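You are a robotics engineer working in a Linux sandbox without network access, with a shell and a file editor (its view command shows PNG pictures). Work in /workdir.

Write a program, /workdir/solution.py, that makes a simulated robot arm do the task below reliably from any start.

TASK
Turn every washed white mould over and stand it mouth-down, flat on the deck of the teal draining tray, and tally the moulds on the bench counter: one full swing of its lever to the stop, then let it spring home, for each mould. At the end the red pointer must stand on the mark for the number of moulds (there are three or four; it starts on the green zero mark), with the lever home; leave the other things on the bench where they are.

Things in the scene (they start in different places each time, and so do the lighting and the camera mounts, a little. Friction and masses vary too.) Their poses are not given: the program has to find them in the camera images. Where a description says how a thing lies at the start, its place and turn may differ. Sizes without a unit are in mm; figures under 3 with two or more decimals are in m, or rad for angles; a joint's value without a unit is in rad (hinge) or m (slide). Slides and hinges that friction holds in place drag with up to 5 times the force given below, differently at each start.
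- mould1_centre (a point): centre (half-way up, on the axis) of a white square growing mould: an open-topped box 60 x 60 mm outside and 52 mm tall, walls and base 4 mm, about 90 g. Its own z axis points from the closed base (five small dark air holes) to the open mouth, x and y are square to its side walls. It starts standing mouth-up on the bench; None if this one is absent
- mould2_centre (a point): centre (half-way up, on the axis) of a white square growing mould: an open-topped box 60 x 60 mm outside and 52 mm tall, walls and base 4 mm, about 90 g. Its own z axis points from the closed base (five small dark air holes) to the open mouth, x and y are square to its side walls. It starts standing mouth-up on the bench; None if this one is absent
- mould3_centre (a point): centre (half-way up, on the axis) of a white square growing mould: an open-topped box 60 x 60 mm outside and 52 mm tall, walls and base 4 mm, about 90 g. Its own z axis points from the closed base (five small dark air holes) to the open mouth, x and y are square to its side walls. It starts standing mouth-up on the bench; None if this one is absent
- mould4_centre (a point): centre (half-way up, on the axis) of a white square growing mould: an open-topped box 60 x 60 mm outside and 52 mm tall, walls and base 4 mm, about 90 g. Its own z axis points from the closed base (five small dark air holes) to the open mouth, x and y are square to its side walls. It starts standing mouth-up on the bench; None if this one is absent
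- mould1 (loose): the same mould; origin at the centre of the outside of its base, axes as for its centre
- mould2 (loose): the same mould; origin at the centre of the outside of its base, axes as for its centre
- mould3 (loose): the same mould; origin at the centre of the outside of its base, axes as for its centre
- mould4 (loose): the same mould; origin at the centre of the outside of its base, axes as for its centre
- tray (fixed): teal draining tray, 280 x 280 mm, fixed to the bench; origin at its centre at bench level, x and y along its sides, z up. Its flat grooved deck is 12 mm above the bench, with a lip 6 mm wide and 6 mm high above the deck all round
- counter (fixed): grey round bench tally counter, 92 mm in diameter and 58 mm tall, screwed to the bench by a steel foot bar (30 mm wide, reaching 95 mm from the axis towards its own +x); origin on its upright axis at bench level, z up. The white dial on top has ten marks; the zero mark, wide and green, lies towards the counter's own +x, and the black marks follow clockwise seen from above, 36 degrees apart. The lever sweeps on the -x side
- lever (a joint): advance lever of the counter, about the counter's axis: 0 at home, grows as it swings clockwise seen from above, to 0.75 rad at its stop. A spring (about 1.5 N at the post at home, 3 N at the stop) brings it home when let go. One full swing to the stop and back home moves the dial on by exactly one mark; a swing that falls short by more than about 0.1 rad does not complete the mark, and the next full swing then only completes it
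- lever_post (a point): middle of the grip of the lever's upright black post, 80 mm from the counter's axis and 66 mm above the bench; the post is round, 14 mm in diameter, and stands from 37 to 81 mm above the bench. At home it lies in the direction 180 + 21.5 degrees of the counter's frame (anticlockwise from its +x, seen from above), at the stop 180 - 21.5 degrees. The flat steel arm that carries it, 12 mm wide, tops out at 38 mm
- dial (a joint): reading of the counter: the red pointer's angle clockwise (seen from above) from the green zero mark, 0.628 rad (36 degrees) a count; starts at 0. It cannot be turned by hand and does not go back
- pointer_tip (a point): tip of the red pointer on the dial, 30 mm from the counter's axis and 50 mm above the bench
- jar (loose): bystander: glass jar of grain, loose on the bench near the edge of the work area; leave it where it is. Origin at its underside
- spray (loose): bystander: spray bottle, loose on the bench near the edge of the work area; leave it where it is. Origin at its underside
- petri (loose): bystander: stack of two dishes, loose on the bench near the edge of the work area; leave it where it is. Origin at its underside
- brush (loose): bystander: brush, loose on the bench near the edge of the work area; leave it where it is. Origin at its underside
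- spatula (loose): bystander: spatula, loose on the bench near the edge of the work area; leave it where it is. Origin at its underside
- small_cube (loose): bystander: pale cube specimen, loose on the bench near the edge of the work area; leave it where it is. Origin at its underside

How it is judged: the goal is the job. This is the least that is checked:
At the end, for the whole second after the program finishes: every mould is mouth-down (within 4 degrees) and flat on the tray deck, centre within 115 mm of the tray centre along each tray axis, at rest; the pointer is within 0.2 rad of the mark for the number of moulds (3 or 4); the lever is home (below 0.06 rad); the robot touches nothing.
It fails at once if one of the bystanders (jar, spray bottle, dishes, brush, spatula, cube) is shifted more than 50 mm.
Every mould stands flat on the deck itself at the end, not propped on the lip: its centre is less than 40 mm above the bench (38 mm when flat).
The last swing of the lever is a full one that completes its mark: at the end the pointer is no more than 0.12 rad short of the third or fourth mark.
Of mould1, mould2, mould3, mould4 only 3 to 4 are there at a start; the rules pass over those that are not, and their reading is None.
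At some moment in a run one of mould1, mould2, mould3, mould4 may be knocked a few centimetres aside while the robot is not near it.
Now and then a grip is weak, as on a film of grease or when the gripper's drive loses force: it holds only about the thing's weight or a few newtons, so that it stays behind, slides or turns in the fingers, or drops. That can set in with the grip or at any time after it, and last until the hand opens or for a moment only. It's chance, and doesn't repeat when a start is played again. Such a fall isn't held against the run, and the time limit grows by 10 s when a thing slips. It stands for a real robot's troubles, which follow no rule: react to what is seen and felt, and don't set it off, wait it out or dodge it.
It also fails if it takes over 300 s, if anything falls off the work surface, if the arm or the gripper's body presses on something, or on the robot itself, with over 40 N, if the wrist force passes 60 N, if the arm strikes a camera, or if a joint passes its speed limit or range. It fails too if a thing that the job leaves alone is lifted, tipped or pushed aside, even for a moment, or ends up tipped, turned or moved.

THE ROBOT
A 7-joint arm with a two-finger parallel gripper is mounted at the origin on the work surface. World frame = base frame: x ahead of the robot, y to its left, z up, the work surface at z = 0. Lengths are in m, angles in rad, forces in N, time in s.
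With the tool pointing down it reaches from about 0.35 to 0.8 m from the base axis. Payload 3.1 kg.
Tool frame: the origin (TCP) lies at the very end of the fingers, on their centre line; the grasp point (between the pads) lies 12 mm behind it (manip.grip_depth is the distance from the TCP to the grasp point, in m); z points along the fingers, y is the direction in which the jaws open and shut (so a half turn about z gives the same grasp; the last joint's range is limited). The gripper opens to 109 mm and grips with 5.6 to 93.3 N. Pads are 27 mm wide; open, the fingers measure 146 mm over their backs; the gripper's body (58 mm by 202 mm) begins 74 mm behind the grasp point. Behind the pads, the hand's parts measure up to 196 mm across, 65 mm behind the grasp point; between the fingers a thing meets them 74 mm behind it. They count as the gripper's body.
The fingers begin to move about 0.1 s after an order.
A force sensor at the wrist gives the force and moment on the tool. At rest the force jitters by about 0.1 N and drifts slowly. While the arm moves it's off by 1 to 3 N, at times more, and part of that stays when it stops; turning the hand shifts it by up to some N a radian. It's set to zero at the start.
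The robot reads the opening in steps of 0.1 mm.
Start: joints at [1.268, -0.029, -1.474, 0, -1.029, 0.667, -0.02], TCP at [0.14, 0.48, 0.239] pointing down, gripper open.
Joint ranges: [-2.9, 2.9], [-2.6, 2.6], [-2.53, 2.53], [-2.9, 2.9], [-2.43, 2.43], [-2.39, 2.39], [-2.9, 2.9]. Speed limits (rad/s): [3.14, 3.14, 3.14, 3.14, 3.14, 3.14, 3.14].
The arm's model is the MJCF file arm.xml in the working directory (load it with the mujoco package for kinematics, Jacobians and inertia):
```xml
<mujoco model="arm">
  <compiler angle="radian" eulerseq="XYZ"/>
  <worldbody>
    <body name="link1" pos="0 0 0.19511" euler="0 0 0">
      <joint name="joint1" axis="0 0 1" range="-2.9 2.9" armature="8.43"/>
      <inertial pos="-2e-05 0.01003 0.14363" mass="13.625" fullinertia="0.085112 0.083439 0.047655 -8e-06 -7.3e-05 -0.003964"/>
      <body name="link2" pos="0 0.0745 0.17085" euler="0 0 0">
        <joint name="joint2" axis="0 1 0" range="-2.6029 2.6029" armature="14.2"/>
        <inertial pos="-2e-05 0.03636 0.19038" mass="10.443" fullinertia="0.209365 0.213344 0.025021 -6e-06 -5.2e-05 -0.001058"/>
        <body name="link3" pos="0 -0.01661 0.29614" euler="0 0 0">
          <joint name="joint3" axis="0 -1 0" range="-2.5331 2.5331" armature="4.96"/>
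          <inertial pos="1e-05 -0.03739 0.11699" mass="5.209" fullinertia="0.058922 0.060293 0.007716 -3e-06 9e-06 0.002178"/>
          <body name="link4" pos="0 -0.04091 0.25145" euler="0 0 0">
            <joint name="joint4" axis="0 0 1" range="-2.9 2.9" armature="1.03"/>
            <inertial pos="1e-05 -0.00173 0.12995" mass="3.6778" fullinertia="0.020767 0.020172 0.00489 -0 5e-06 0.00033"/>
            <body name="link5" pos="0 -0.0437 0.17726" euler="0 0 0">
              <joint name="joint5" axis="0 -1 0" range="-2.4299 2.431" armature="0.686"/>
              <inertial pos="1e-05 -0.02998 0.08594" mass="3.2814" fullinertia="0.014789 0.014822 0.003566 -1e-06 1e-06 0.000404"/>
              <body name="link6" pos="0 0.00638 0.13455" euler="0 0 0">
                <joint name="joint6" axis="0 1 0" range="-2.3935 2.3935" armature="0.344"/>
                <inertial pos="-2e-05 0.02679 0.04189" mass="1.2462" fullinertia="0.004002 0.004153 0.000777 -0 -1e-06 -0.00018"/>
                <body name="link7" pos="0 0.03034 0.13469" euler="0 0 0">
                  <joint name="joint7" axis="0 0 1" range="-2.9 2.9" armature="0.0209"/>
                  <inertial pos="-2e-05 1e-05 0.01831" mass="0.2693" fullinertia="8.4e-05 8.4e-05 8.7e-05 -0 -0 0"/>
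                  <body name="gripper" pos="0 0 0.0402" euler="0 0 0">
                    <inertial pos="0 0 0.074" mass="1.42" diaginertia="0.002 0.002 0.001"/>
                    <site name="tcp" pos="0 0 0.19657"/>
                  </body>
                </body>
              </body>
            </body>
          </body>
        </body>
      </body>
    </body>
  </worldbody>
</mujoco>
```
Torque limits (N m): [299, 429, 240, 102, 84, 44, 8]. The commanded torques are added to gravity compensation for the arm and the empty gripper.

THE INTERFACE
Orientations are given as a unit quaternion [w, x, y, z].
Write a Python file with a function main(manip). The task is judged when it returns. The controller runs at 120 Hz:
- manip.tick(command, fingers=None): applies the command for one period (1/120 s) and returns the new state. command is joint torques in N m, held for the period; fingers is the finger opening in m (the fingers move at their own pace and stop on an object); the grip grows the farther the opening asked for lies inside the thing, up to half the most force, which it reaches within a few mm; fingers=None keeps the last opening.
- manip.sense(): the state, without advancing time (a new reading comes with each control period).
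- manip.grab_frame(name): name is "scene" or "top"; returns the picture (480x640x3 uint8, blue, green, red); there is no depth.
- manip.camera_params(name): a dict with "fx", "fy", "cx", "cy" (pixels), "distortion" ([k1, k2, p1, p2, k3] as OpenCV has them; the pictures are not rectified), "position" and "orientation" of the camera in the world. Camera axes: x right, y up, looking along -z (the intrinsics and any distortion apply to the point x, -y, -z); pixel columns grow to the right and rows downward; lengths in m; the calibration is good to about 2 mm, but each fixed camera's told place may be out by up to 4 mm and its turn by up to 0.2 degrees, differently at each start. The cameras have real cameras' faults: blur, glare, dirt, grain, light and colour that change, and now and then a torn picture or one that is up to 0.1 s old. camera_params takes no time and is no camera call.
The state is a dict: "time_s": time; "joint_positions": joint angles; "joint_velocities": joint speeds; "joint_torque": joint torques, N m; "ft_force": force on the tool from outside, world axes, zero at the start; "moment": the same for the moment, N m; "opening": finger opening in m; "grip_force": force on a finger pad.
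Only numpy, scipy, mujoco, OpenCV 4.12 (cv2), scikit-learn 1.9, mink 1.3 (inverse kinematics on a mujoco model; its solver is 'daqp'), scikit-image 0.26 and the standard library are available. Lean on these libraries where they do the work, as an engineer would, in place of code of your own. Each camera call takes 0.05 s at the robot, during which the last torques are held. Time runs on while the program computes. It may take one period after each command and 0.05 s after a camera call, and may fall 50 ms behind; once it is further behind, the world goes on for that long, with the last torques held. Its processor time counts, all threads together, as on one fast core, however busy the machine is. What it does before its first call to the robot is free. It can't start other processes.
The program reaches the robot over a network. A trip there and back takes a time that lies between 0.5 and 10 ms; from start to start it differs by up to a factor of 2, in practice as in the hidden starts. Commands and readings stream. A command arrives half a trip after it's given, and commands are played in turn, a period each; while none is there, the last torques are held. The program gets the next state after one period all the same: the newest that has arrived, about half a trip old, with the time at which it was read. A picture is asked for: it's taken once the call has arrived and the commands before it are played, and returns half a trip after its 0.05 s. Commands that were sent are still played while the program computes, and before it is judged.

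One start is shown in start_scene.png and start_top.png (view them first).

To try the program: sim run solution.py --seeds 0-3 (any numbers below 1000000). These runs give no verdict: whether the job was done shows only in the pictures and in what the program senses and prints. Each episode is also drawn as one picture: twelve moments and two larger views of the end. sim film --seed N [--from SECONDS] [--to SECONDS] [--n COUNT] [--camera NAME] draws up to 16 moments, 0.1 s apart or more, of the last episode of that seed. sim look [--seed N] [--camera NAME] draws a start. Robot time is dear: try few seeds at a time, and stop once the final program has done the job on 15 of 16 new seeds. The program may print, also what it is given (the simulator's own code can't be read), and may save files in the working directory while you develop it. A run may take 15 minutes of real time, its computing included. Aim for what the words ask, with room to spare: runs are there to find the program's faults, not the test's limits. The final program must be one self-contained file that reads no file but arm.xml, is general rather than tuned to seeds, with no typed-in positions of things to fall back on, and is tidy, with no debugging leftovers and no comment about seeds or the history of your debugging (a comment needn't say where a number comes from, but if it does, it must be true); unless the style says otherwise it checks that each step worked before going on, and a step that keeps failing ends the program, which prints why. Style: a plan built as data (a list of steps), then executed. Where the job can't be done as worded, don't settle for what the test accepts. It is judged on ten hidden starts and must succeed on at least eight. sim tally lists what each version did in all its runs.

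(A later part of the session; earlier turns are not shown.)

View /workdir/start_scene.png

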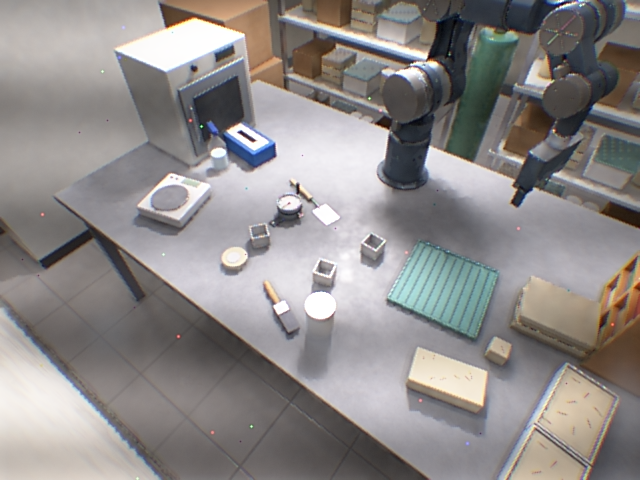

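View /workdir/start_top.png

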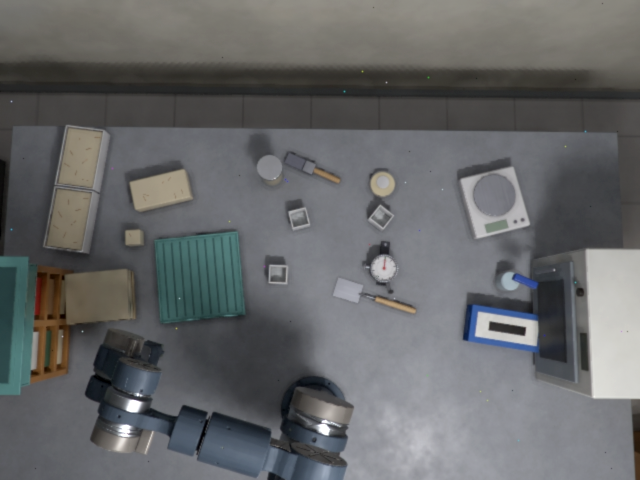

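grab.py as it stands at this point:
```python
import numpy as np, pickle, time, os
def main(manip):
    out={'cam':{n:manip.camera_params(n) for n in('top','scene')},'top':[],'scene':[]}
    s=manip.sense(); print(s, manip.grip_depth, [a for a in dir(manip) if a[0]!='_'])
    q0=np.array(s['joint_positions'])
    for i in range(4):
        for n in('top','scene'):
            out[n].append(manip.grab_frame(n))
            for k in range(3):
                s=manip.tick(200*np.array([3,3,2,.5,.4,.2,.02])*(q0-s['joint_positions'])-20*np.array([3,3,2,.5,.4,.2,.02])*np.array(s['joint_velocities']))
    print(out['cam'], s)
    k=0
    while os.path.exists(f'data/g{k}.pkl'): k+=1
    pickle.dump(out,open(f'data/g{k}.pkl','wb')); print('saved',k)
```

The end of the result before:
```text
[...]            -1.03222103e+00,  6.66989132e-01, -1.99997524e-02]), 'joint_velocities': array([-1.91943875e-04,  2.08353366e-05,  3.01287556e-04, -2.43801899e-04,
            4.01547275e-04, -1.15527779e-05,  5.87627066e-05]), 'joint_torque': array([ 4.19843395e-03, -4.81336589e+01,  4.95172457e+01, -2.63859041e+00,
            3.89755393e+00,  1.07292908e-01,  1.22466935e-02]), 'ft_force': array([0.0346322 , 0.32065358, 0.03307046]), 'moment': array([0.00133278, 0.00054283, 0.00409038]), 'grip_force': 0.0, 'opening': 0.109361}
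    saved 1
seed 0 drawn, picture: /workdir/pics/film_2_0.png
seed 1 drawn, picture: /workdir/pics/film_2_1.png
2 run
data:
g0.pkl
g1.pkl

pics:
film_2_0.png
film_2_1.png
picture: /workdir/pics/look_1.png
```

```bash
cd /workdir; sim run grab.py --seeds 2-11 | grep -E "saved|ran"; cat > v.py <<'E'
import pickle,cv2,numpy as np
for cam,box in(('top',(120,120,480,380)),('scene',(190,150,550,410))):
  for g in range(2):
    ims=[]
    for k in range(g*6,g*6+6):
        d=pickle.load(open(f'data/g{k}.pkl','rb'))
        im=d[cam][0][box[1]:box[3],box[0]:box[2]]
        ims.append(cv2.resize(im,None,fx=2,fy=2,interpolation=cv2.INTER_CUBIC))
    cv2.imwrite(f'pics/{cam}{g}.png',np.vstack([np.hstack(ims[i:i+2]) for i in(0,2,4)]))
E
python v.py
```

View /workdir/pics/top0.png

View /workdir/pics/top1.png

View /workdir/pics/scene0.png

View /workdir/pics/look_1.png

```text
seed 2: ran (1.91 s)
    saved 2
seed 3: ran (1.91 s)
    saved 3
seed 4: ran (1.91 s)
    saved 4
seed 5: ran (1.91 s)
    saved 5
seed 6: ran (1.91 s)
    saved 6
seed 7: ran (1.91 s)
    saved 7
seed 8: ran (1.91 s)
    saved 8
seed 9: ran (1.91 s)
    saved 9
seed 10: ran (1.91 s)
    saved 10
seed 11: ran (1.91 s)
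    saved 11
```

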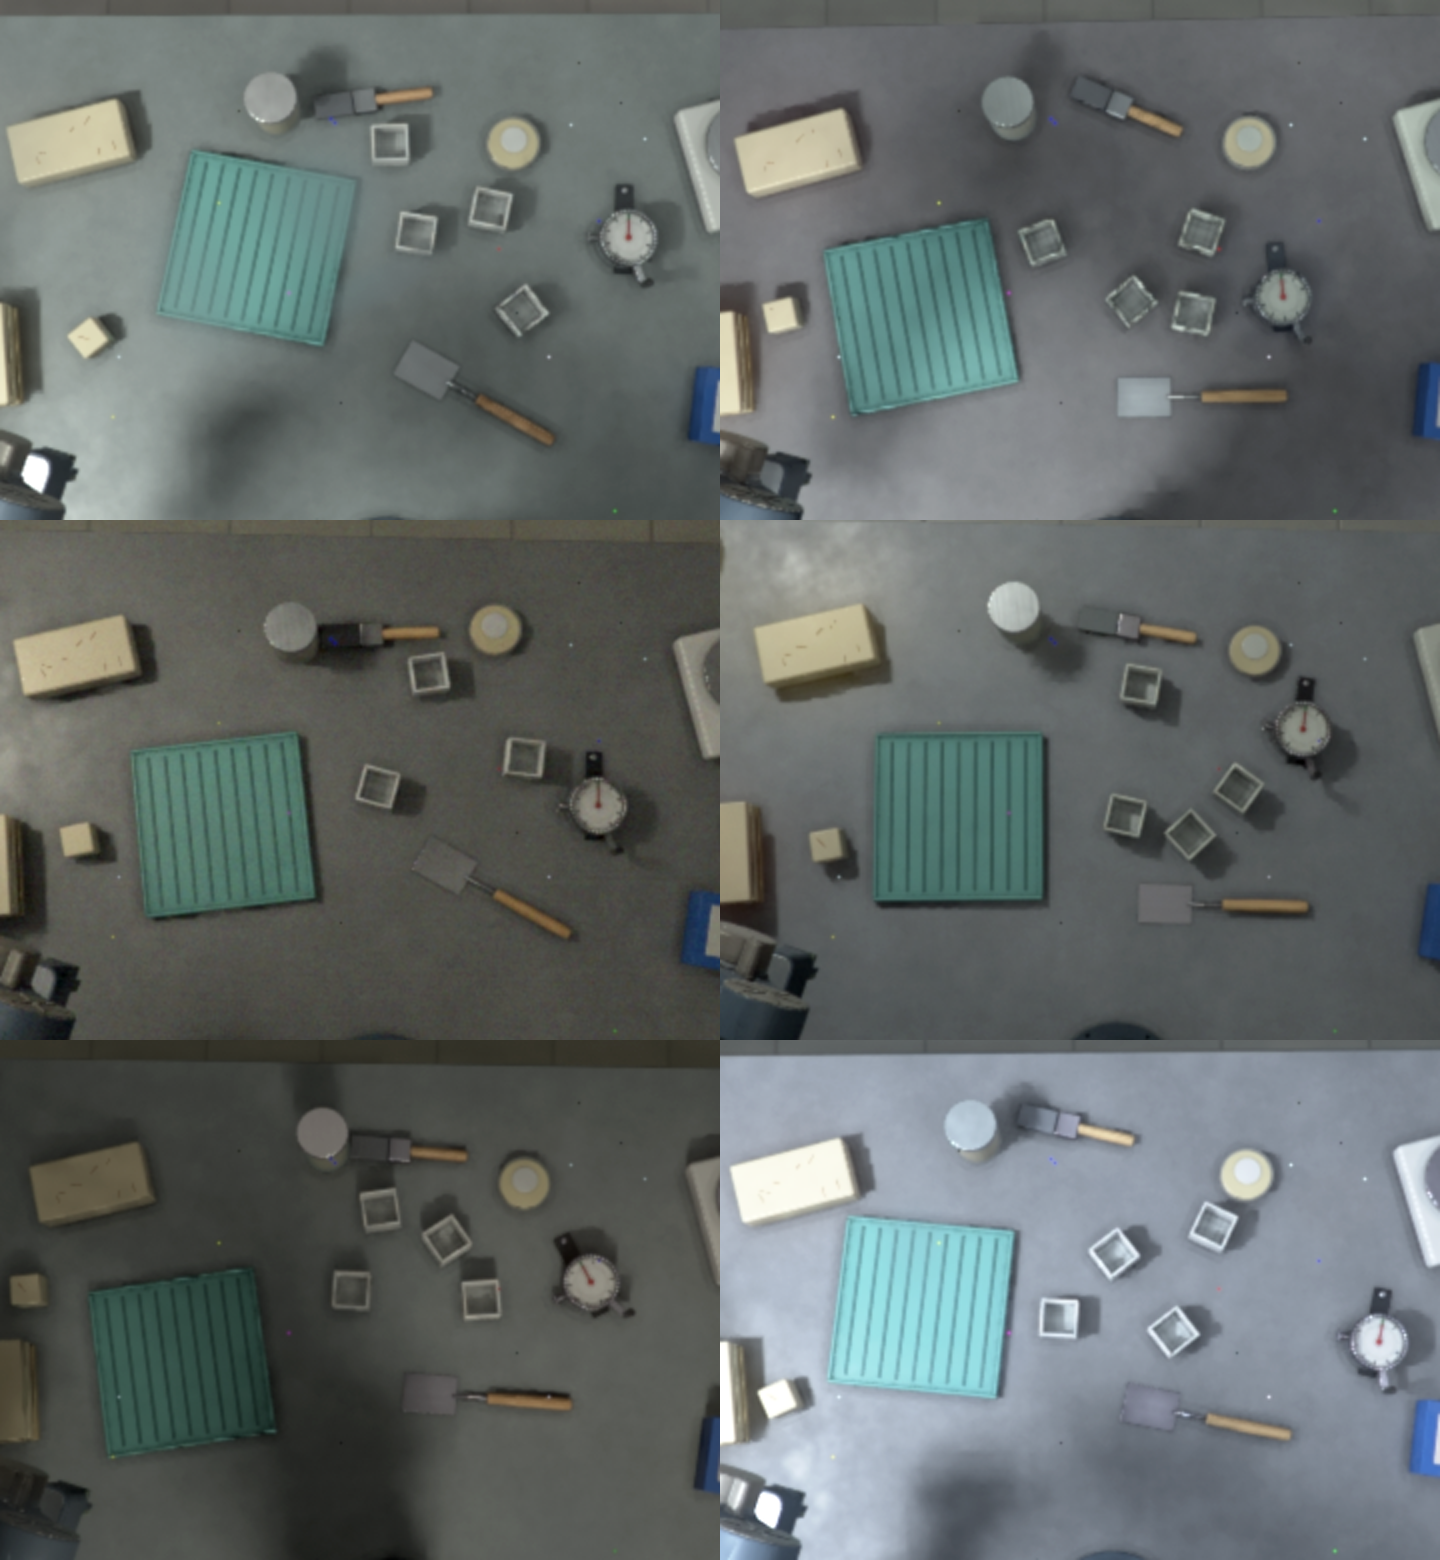

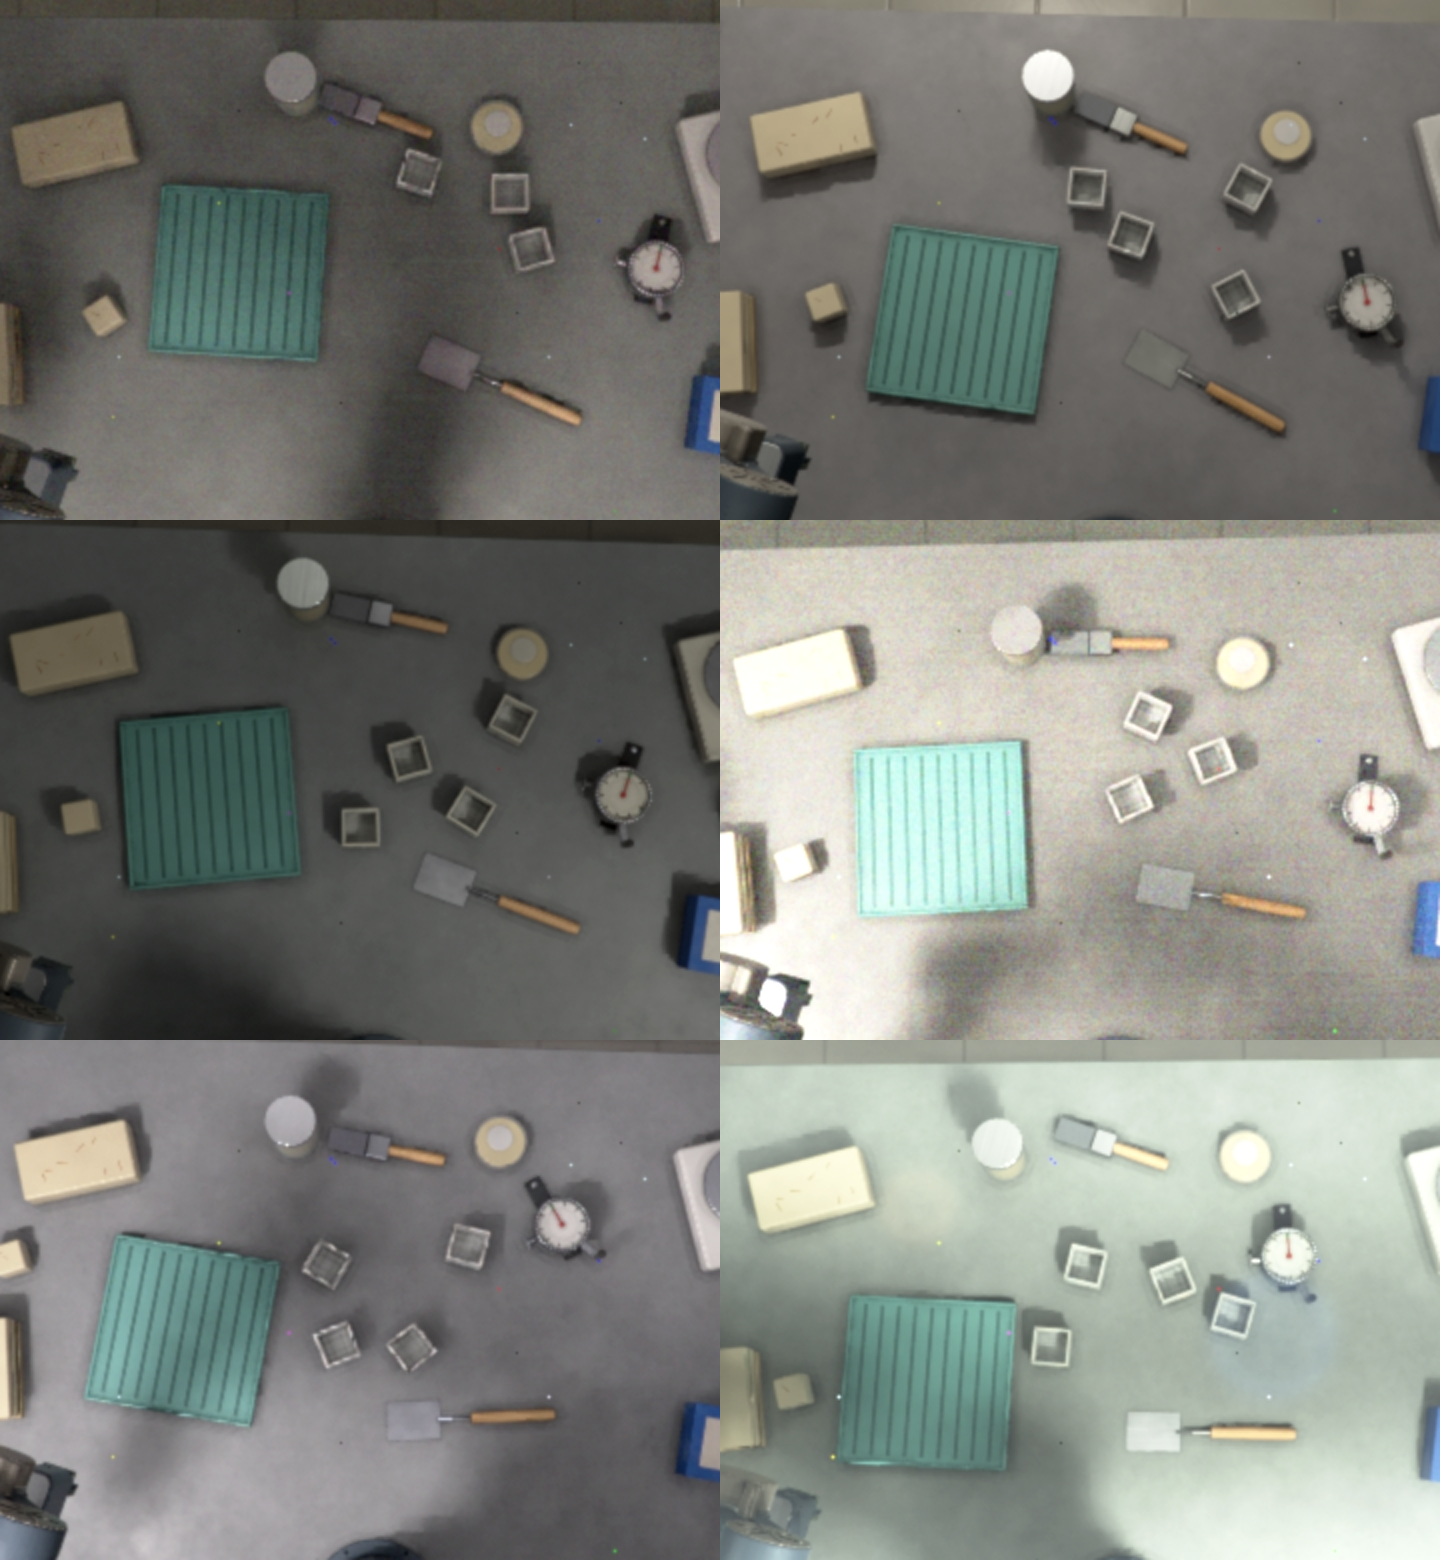

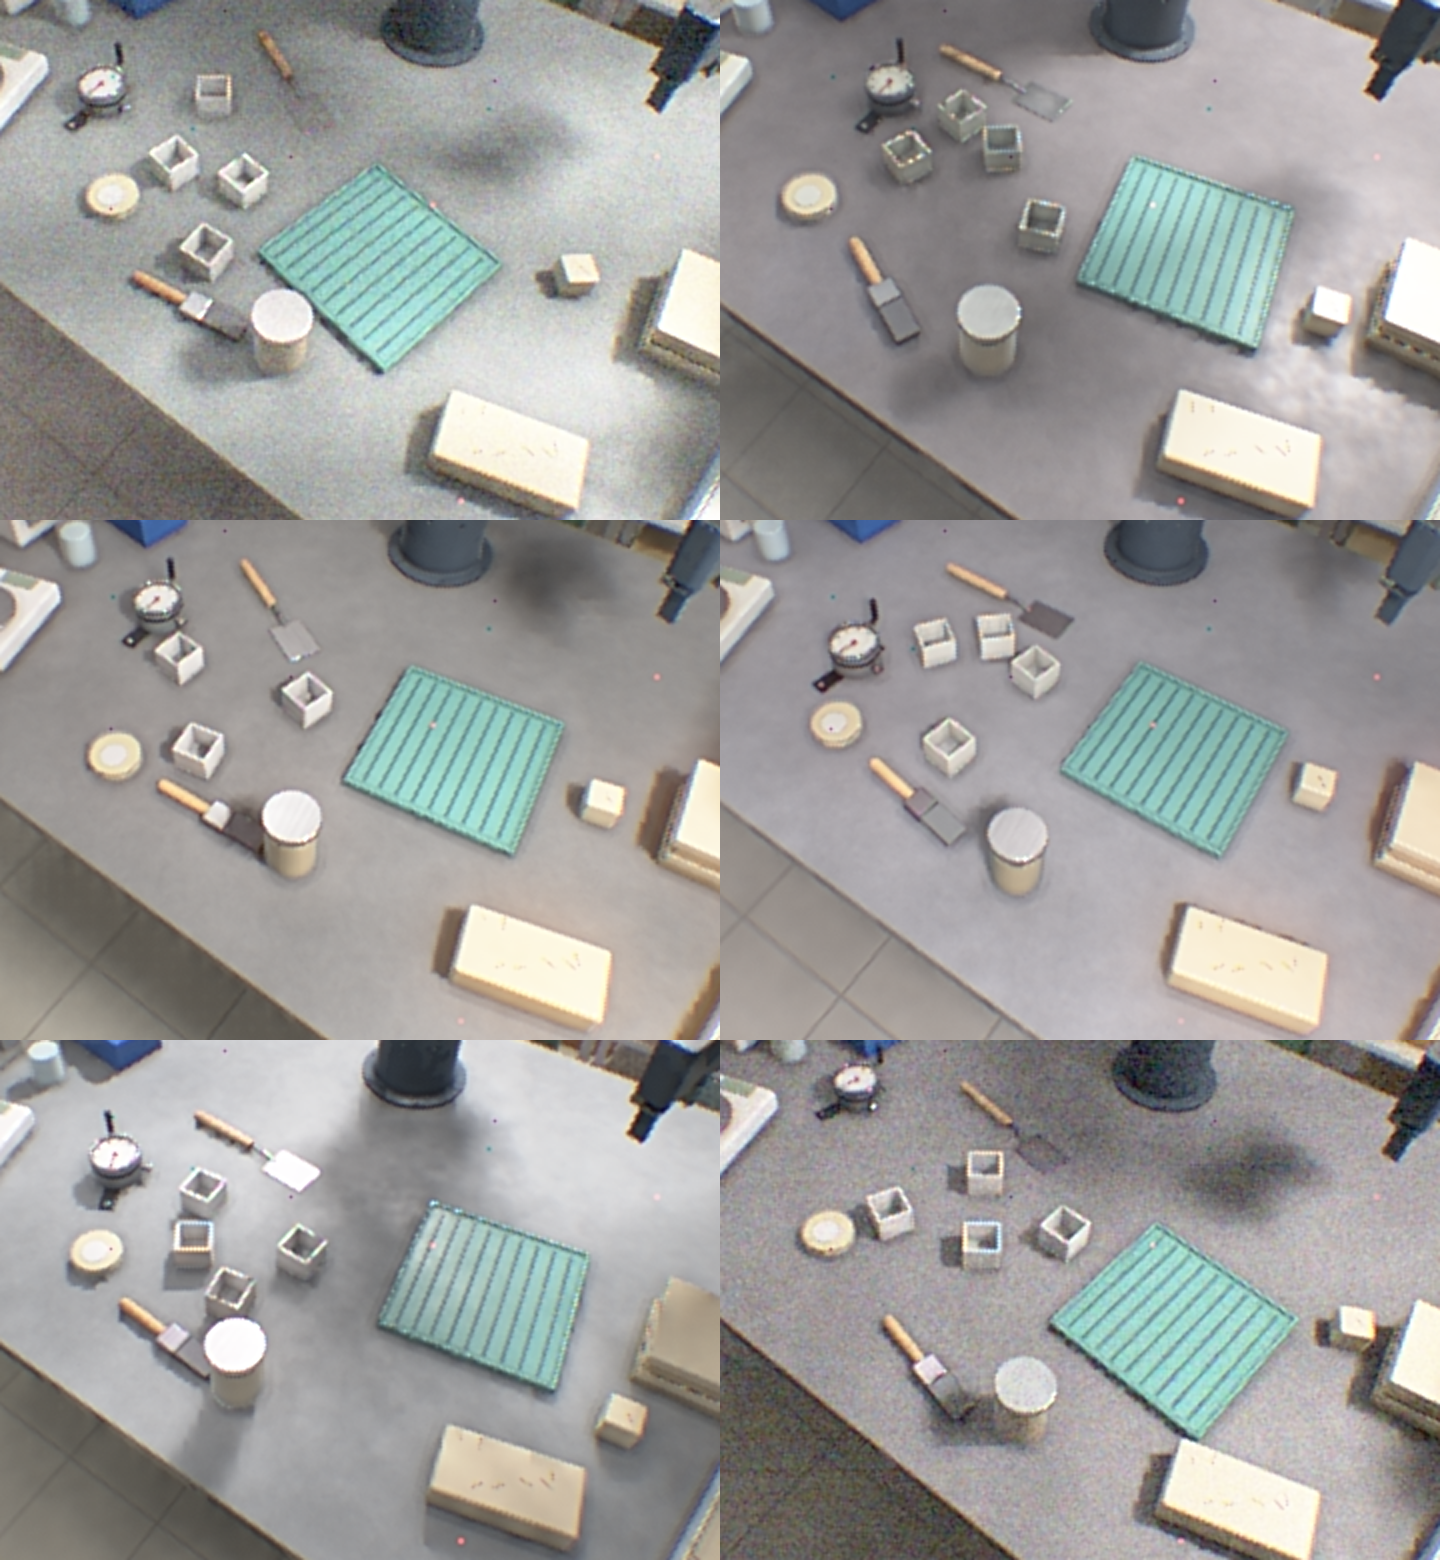

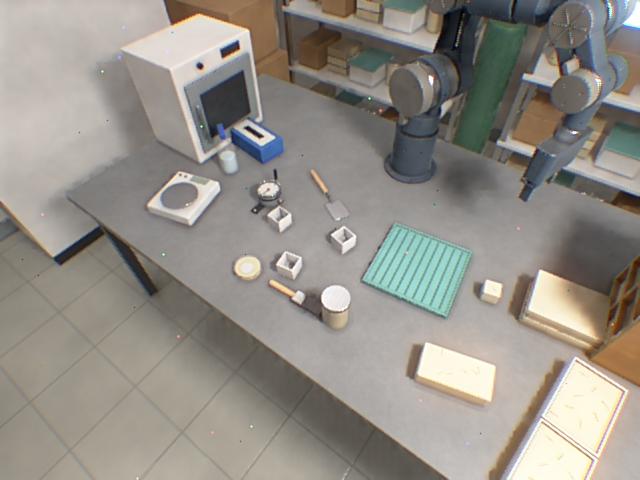

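```bash
cd /workdir; cat > cam.py <<'E'
import numpy as np, cv2, pickle
from scipy.spatial.transform import Rotation as Rot
class Cam:
    def __init__(s,p):
        s.K=np.array([[p['fx'],0,p['cx']],[0,p['fy'],p['cy']],[0,0,1]]); s.d=np.array(p['distortion'],float); s.p=np.array(p['position'])
        s.R=Rot.from_quat(p['orientation'],scalar_first=True).as_matrix()@np.diag([1,-1,-1])
    def proj(s,P):
        P=np.asarray(P,float); c=(P-s.p)@s.R; x=c[...,0]/c[...,2]; y=c[...,1]/c[...,2]; r=x*x+y*y;k1,k2,p1,p2,k3=s.d
        g=1+r*(k1+r*(k2+r*k3))
        return np.stack([s.K[0,0]*(x*g+2*p1*x*y+p2*(r+2*x*x))+s.K[0,2],s.K[1,1]*(y*g+p1*(r+2*y*y)+2*p2*x*y)+s.K[1,2]],-1)
    def rect(s,im,z,xr,yr,res):
        X,Y=np.meshgrid(np.arange(xr[1],xr[0],-res),np.arange(yr[1],yr[0],-res),indexing='ij')
        uv=s.proj(np.stack([X,Y,X*0+z],-1)).astype(np.float32)
        return cv2.remap(im,uv[...,0],uv[...,1],cv2.INTER_CUBIC)
def load(k):
    d=pickle.load(open(f'data/g{k}.pkl','rb'))
    return {n:Cam(d['cam'][n]) for n in d['cam']},{n:np.mean(d[n],0).astype(np.uint8) for n in d['cam']}
E
cat > v.py <<'E'
from cam import *
c,im=load(3)
a=[c[n].rect(im[n],0,(0.1,0.95),(-0.75,0.85),0.001) for n in c]
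for b in a:
    for x in range(1,10): cv2.putText(b,f'{x/10}',(0,int((0.95-x/10)*1000)),0,.5,(0,255,255)); cv2.line(b,(0,int((0.95-x/10)*1000)),(10,int((0.95-x/10)*1000)),(0,255,255))
    for y in range(-7,9): cv2.putText(b,f'{y/10}',(int((0.85-y/10)*1000),20),0,.5,(0,255,255))
cv2.imwrite('pics/a.png',np.vstack(a))
c,im=load(7)
cv2.imwrite('pics/b.png',np.hstack([cv2.resize(im['scene'][0:230,370:640],None,fx=4,fy=4,interpolation=cv2.INTER_CUBIC),cv2.resize(im['top'][250:480,70:370],None,fx=4,fy=4,interpolation=cv2.INTER_CUBIC)]))
E
python v.py
```

View /workdir/pics/a.png

View /workdir/pics/b.png

View /workdir/pics/film_2_0.png

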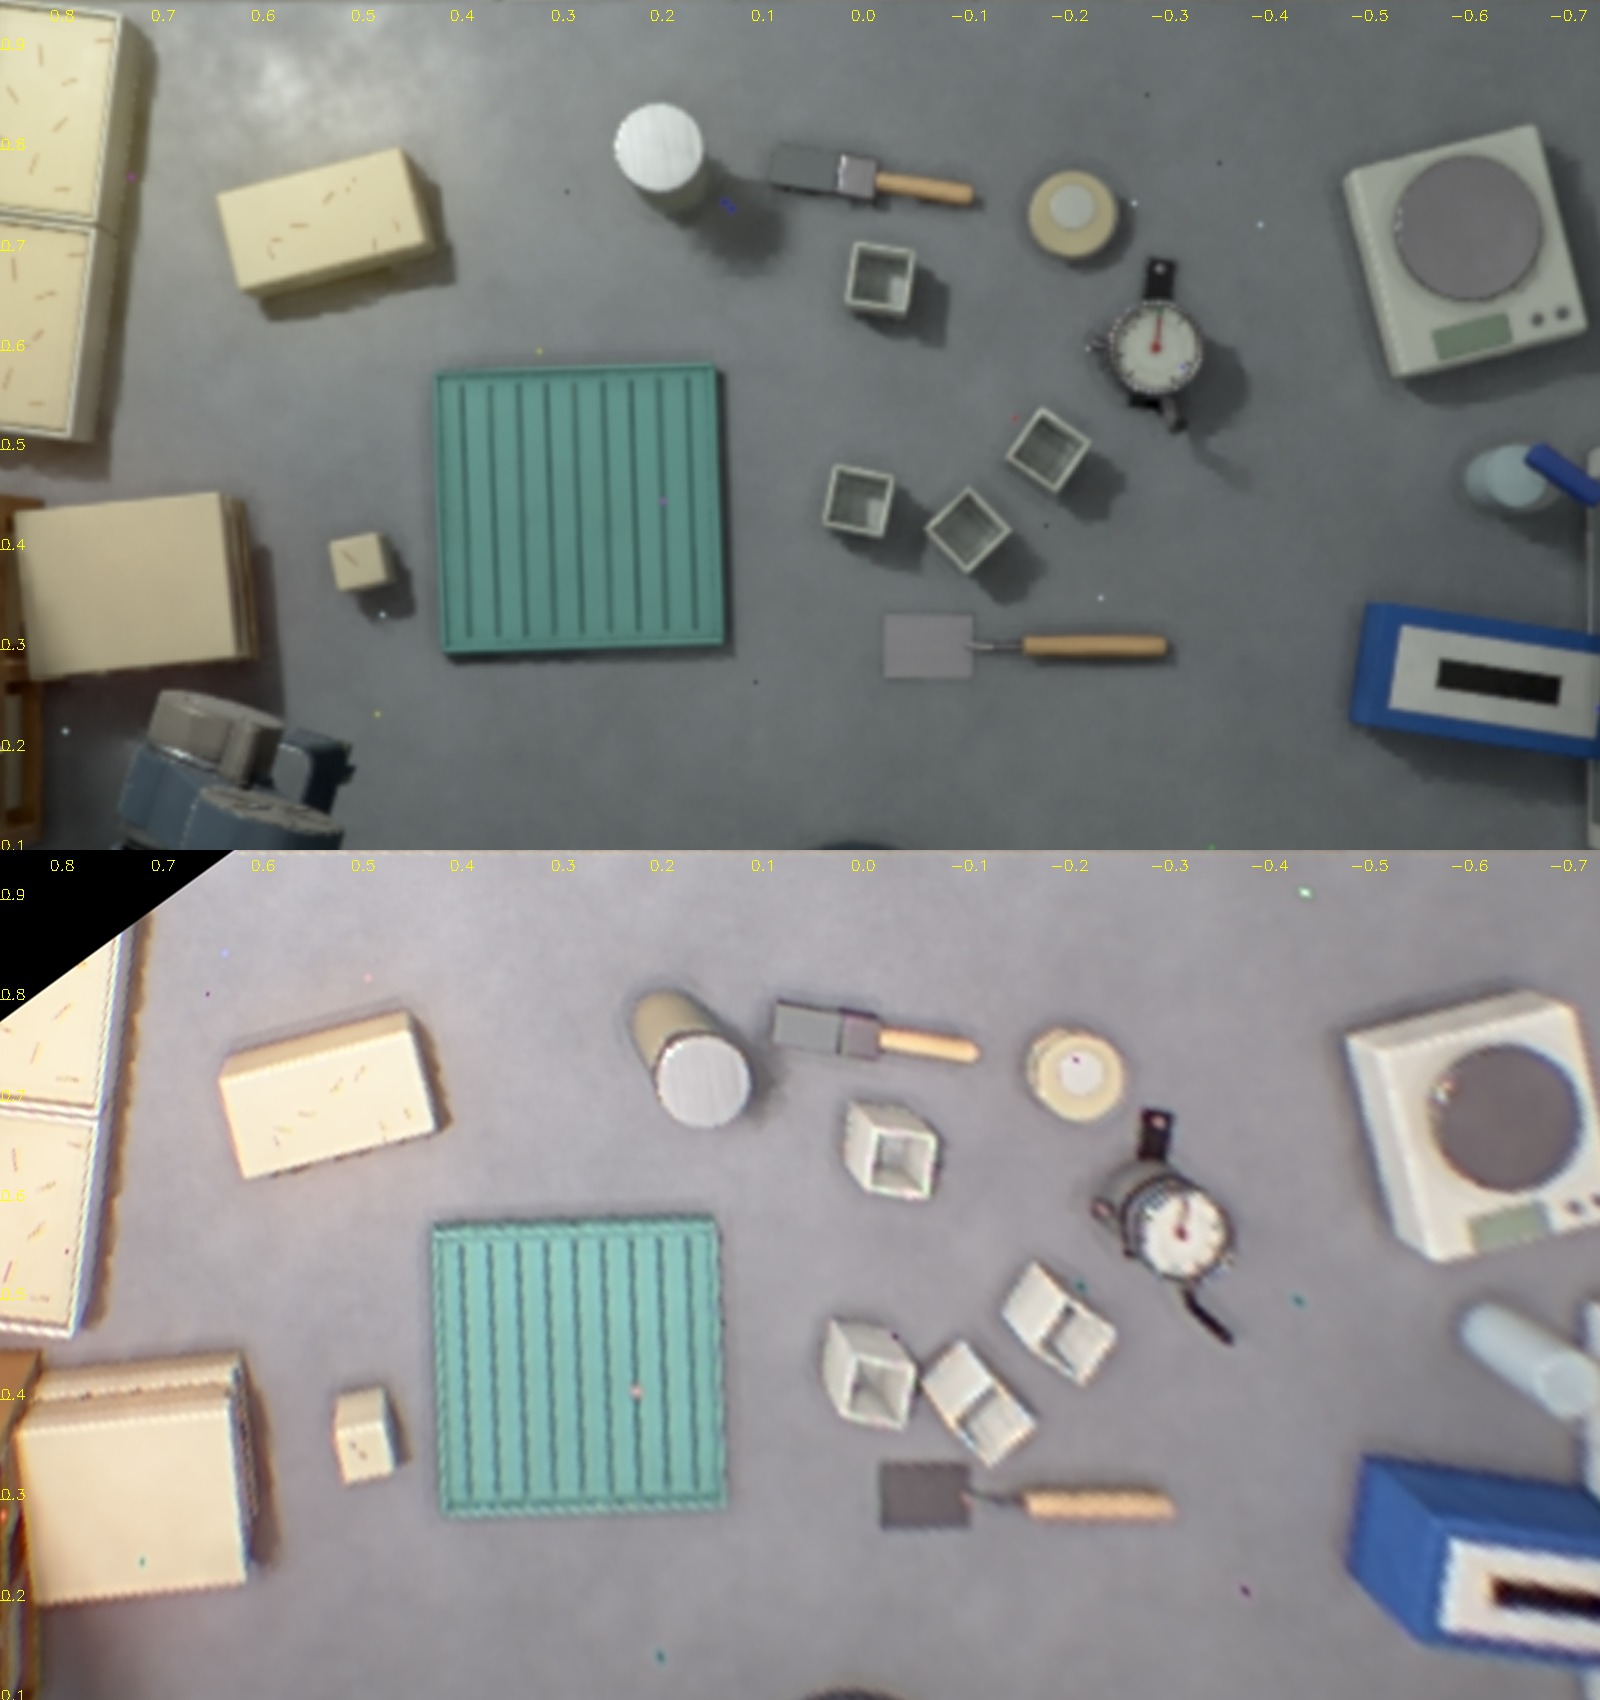

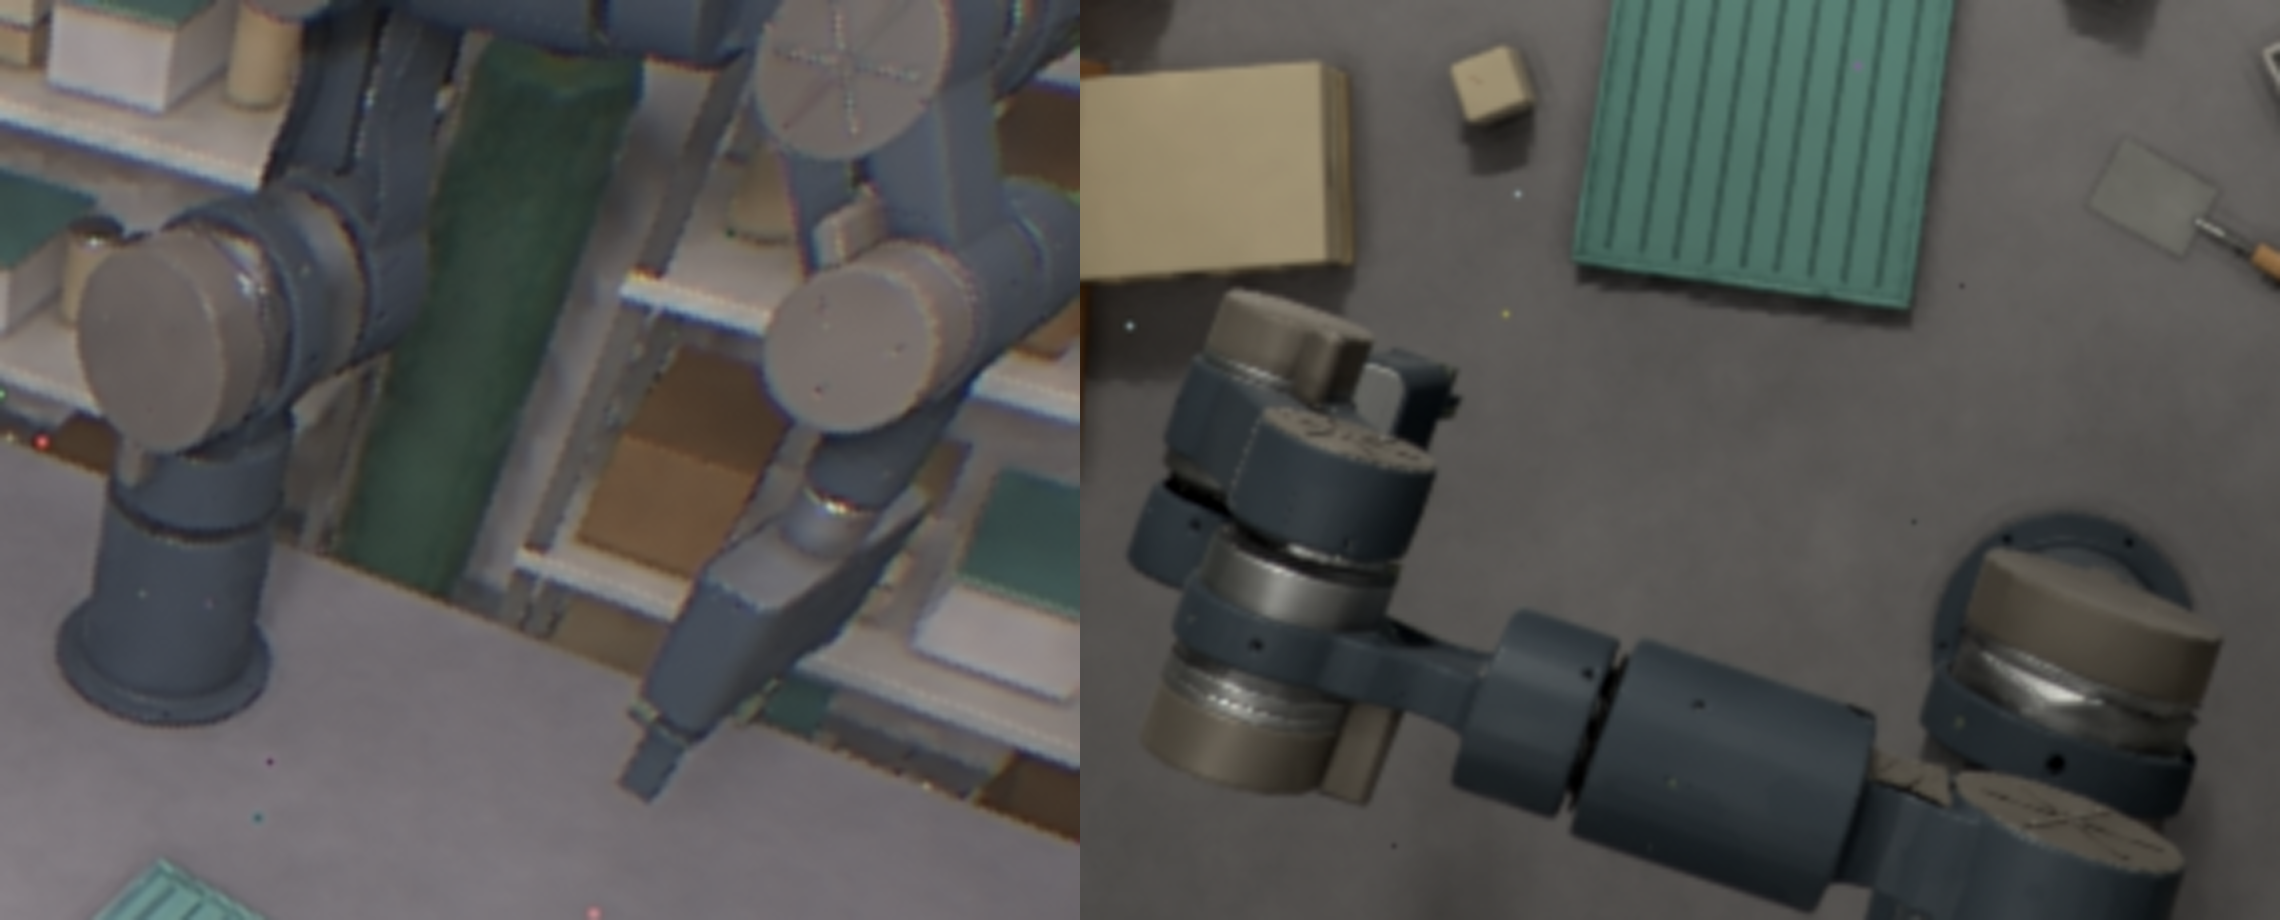

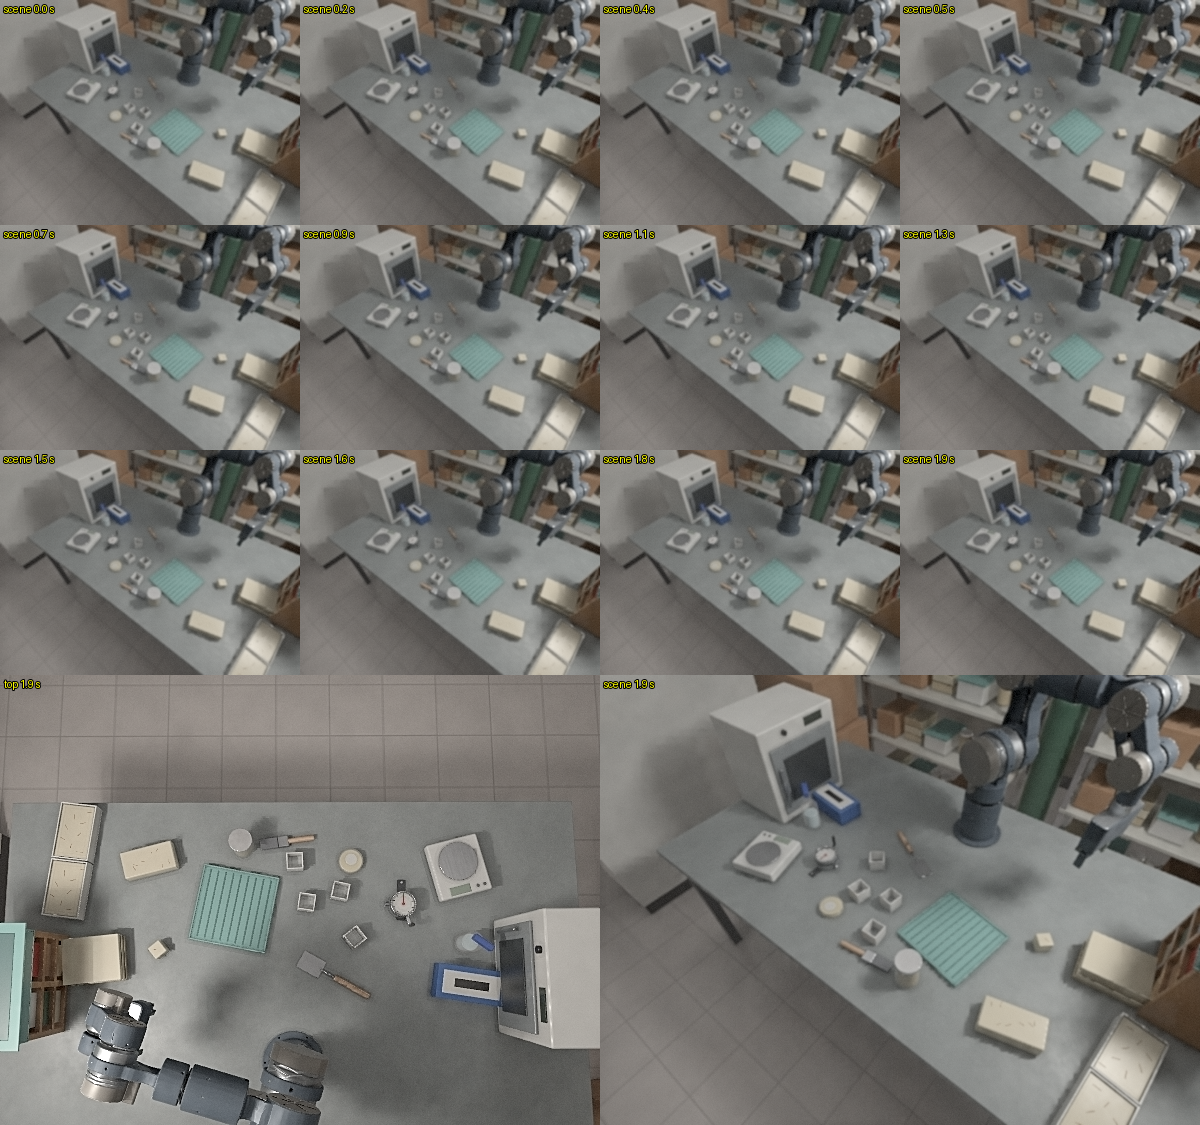

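```bash
cd /workdir; cat > reach.py <<'E'
import numpy as np, mujoco, mink, time
m=mujoco.MjModel.from_xml_path('arm.xml')
c=mink.Configuration(m)
ft=mink.FrameTask('tcp','site',1.0,0.4,lm_damping=0.05)
pt=mink.PostureTask(m,cost=np.array([0,.01,.01,.003,.01,.01,0]))
def toolR(az,tilt):
    u=np.array([np.cos(az),np.sin(az),0]); z=u*np.sin(tilt)-np.array([0,0,np.cos(tilt)]); y=np.cross([0,0,1],u); return np.column_stack([np.cross(y,z),y,z])
q0=np.array([0,.2,-1.5,0,-.9,.55,0])
c.update(q0);print(c.get_transform_frame_to_world('tcp','site').as_matrix().round(2))
pt.set_target(q0)
np.set_printoptions(precision=2,suppress=True,linewidth=200)
for r in(.38,.45,.55,.65,.72):
  q=q0.copy()
  for az in range(0,181,30):
    c.update(q); t=time.time()
    ft.set_target(mink.SE3.from_rotation_and_translation(mink.SO3.from_matrix(toolR(np.radians(az),np.pi/4)),np.array([r,0,.03])))
    for i in range(60):
        c.integrate_inplace(mink.solve_ik(c,[ft,pt],1,'daqp',damping=1e-3,limits=[]),1)
    q=c.q.copy(); J=c.get_frame_jacobian('tcp','site')
    print(r,az,q,np.abs(ft.compute_error(c)).max().round(4),np.linalg.svd(J)[1][-1].round(3),'j5,j6',c.data.xpos[5],c.data.xpos[6],round((time.time()-t)/60*1e3,3))
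E
python reach.py
```

```text
[[-1.    0.   -0.01  0.55]
 [ 0.    1.    0.    0.01]
 [ 0.01  0.   -1.    0.11]
 [ 0.    0.    0.    1.  ]]
0.38 0 [ 0.1  -0.86 -2.78 -0.16 -1.67 -1.23  0.21] 0.0032 0.031 j5,j6 [ 0.18 -0.01  0.42] [ 0.12 -0.03  0.3 ] 0.19
0.38 30 [-0.1  -0.44 -2.9  -1.59 -1.41 -1.83  1.12] 0.002 0.094 j5,j6 [ 0.18 -0.    0.33] [ 0.18 -0.13  0.31] 0.096
0.38 60 [-0.95 -0.25 -2.45 -2.43  0.6  -0.79  0.84] 0.001 0.142 j5,j6 [ 0.21 -0.21  0.42] [ 0.28 -0.22  0.31] 0.087
0.38 90 [-0.74  0.18 -2.02 -2.59  0.56 -0.98  0.64] 0.0003 0.195 j5,j6 [ 0.34 -0.24  0.42] [ 0.4  -0.25  0.31] 0.066
0.38 120 [-0.5   0.44 -1.69 -2.76  0.52 -1.19  0.46] 0.0008 0.201 j5,j6 [ 0.46 -0.19  0.42] [ 0.53 -0.21  0.3 ] 0.068
0.38 150 [-0.27  0.61 -1.47 -2.96  0.49 -1.35  0.23] 0.0013 0.193 j5,j6 [ 0.54 -0.09  0.41] [ 0.62 -0.1   0.3 ] 0.074
0.38 180 [-0.03  0.66 -1.38 -3.17  0.47 -1.4  -0.03] 0.0016 0.188 j5,j6 [0.56 0.04 0.4 ] [0.64 0.03 0.29] 0.072
0.45 0 [ 0.13 -0.69 -2.68 -0.26 -1.29 -0.9   0.34] 0.0031 0.024 j5,j6 [0.21 0.   0.43] [ 0.2  -0.03  0.3 ] 0.072
0.45 30 [-0.19 -0.48 -2.84 -1.82 -0.94 -1.44  1.3 ] 0.0016 0.088 j5,j6 [ 0.2  -0.01  0.35] [ 0.25 -0.13  0.31] 0.073
0.45 60 [-0.78 -0.08 -2.31 -2.34  0.45 -0.82  0.92] 0.0005 0.165 j5,j6 [ 0.27 -0.2   0.42] [ 0.34 -0.22  0.31] 0.067
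0.45 90 [-0.64  0.33 -1.86 -2.54  0.47 -1.04  0.72] 0.0005 0.2 j5,j6 [ 0.4  -0.23  0.42] [ 0.47 -0.25  0.31] 0.064
0.45 120 [-0.45  0.61 -1.48 -2.73  0.45 -1.28  0.52] 0.0011 0.191 j5,j6 [ 0.52 -0.19  0.41] [ 0.6 -0.2  0.3] 0.063
0.45 150 [-0.24  0.79 -1.22 -2.93  0.42 -1.47  0.27] 0.0018 0.172 j5,j6 [ 0.6  -0.09  0.4 ] [ 0.69 -0.1   0.3 ] 0.068
0.45 180 [-0.03  0.86 -1.12 -3.17  0.4  -1.55 -0.03] 0.0022 0.163 j5,j6 [0.62 0.04 0.39] [0.71 0.03 0.29] 0.068
0.55 0 [-0.12 -0.48 -2.57  0.31 -0.68 -0.39 -0.39] 0.002 0.025 j5,j6 [ 0.22 -0.05  0.41] [ 0.28 -0.03  0.29] 0.068
0.55 30 [-0.68 -0.12 -2.36  1.03 -0.84  0.04 -1.89] 0.0013 0.147 j5,j6 [ 0.21 -0.18  0.36] [ 0.3  -0.13  0.27] 0.061
0.55 60 [-0.68  0.3  -1.88  0.83 -0.87  0.39 -2.12] 0.0004 0.203 j5,j6 [ 0.32 -0.28  0.38] [ 0.4  -0.24  0.27] 0.062
0.55 90 [-0.56  0.66 -1.37  0.64 -0.86  0.73 -2.28] 0.0005 0.189 j5,j6 [ 0.46 -0.31  0.39] [ 0.53 -0.28  0.28] 0.062
0.55 120 [-0.4   0.96 -0.92  0.47 -0.78  1.12 -2.49] 0.0013 0.151 j5,j6 [ 0.59 -0.27  0.39] [ 0.67 -0.25  0.28] 0.082
0.55 150 [-0.21  1.18 -0.59  0.26 -0.62  1.49 -2.78] 0.0029 0.111 j5,j6 [ 0.67 -0.17  0.38] [ 0.77 -0.16  0.29] 0.064
0.55 180 [-0.01  1.28 -0.46 -0.01 -0.53  1.66 -3.16] 0.0041 0.092 j5,j6 [ 0.71 -0.03  0.38] [ 0.81 -0.03  0.29] 0.069
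0.65 0 [-0.07 -0.08 -2.27  0.29 -0.48 -0.31 -0.34] 0.0014 0.018 j5,j6 [ 0.32 -0.05  0.4 ] [ 0.38 -0.03  0.29] 0.066
0.65 30 [-0.5   0.15 -2.09  1.07 -0.68  0.08 -1.79] 0.0008 0.169 j5,j6 [ 0.31 -0.18  0.36] [ 0.4  -0.14  0.27] 0.063
0.65 60 [-0.56  0.52 -1.6   0.85 -0.77  0.45 -2.  ] 0.0001 0.197 j5,j6 [ 0.41 -0.27  0.37] [ 0.5  -0.24  0.27] 0.061
0.65 90 [-0.48  0.89 -1.04  0.68 -0.75  0.88 -2.16] 0.0012 0.159 j5,j6 [ 0.54 -0.3   0.37] [ 0.63 -0.28  0.28] 0.063
0.65 120 [-0.34  1.28 -0.48  0.53 -0.51  1.46 -2.37] 0.0032 0.09 j5,j6 [ 0.65 -0.25  0.35] [ 0.77 -0.25  0.28] 0.061
0.65 150 [-0.17  1.65  0.04  0.32 -0.11  2.11 -2.68] 0.0312 0.008 j5,j6 [ 0.71 -0.15  0.31] [ 0.84 -0.16  0.29] 0.063
0.65 180 [-0.01  1.36 -0.42 -0.01 -0.03  2.07 -3.15] 0.0491 0.063 j5,j6 [ 0.71 -0.03  0.34] [ 0.84 -0.03  0.31] 0.072
0.72 0 [-0.05  0.14 -2.05  0.19 -0.43 -0.26 -0.22] 0.0011 0.025 j5,j6 [ 0.38 -0.04  0.4 ] [ 0.45 -0.03  0.29] 0.071
0.72 30 [-0.42  0.33 -1.88  1.05 -0.61  0.11 -1.7 ] 0.0006 0.174 j5,j6 [ 0.38 -0.17  0.36] [ 0.47 -0.14  0.27] 0.076
0.72 60 [-0.49  0.68 -1.38  0.85 -0.71  0.51 -1.91] 0.0004 0.183 j5,j6 [ 0.48 -0.27  0.37] [ 0.57 -0.24  0.27] 0.066
0.72 90 [-0.43  1.09 -0.76  0.7  -0.62  1.04 -2.07] 0.0022 0.126 j5,j6 [ 0.6  -0.29  0.36] [ 0.7  -0.28  0.27] 0.072
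0.72 120 [-0.29  1.59 -0.06  0.58 -0.11  1.9  -2.26] 0.0255 0.016 j5,j6 [ 0.69 -0.22  0.3 ] [ 0.82 -0.25  0.28] 0.084
0.72 150 [-0.15  1.2  -0.65  0.27  0.01  1.95 -2.75] 0.0819 0.094 j5,j6 [ 0.67 -0.13  0.34] [ 0.8  -0.14  0.31] 0.084
0.72 180 [-0.01  1.1  -0.8  -0.01  0.03  1.96 -3.15] 0.1199 0.113 j5,j6 [ 0.67 -0.03  0.36] [ 0.8  -0.03  0.32] 0.099
```

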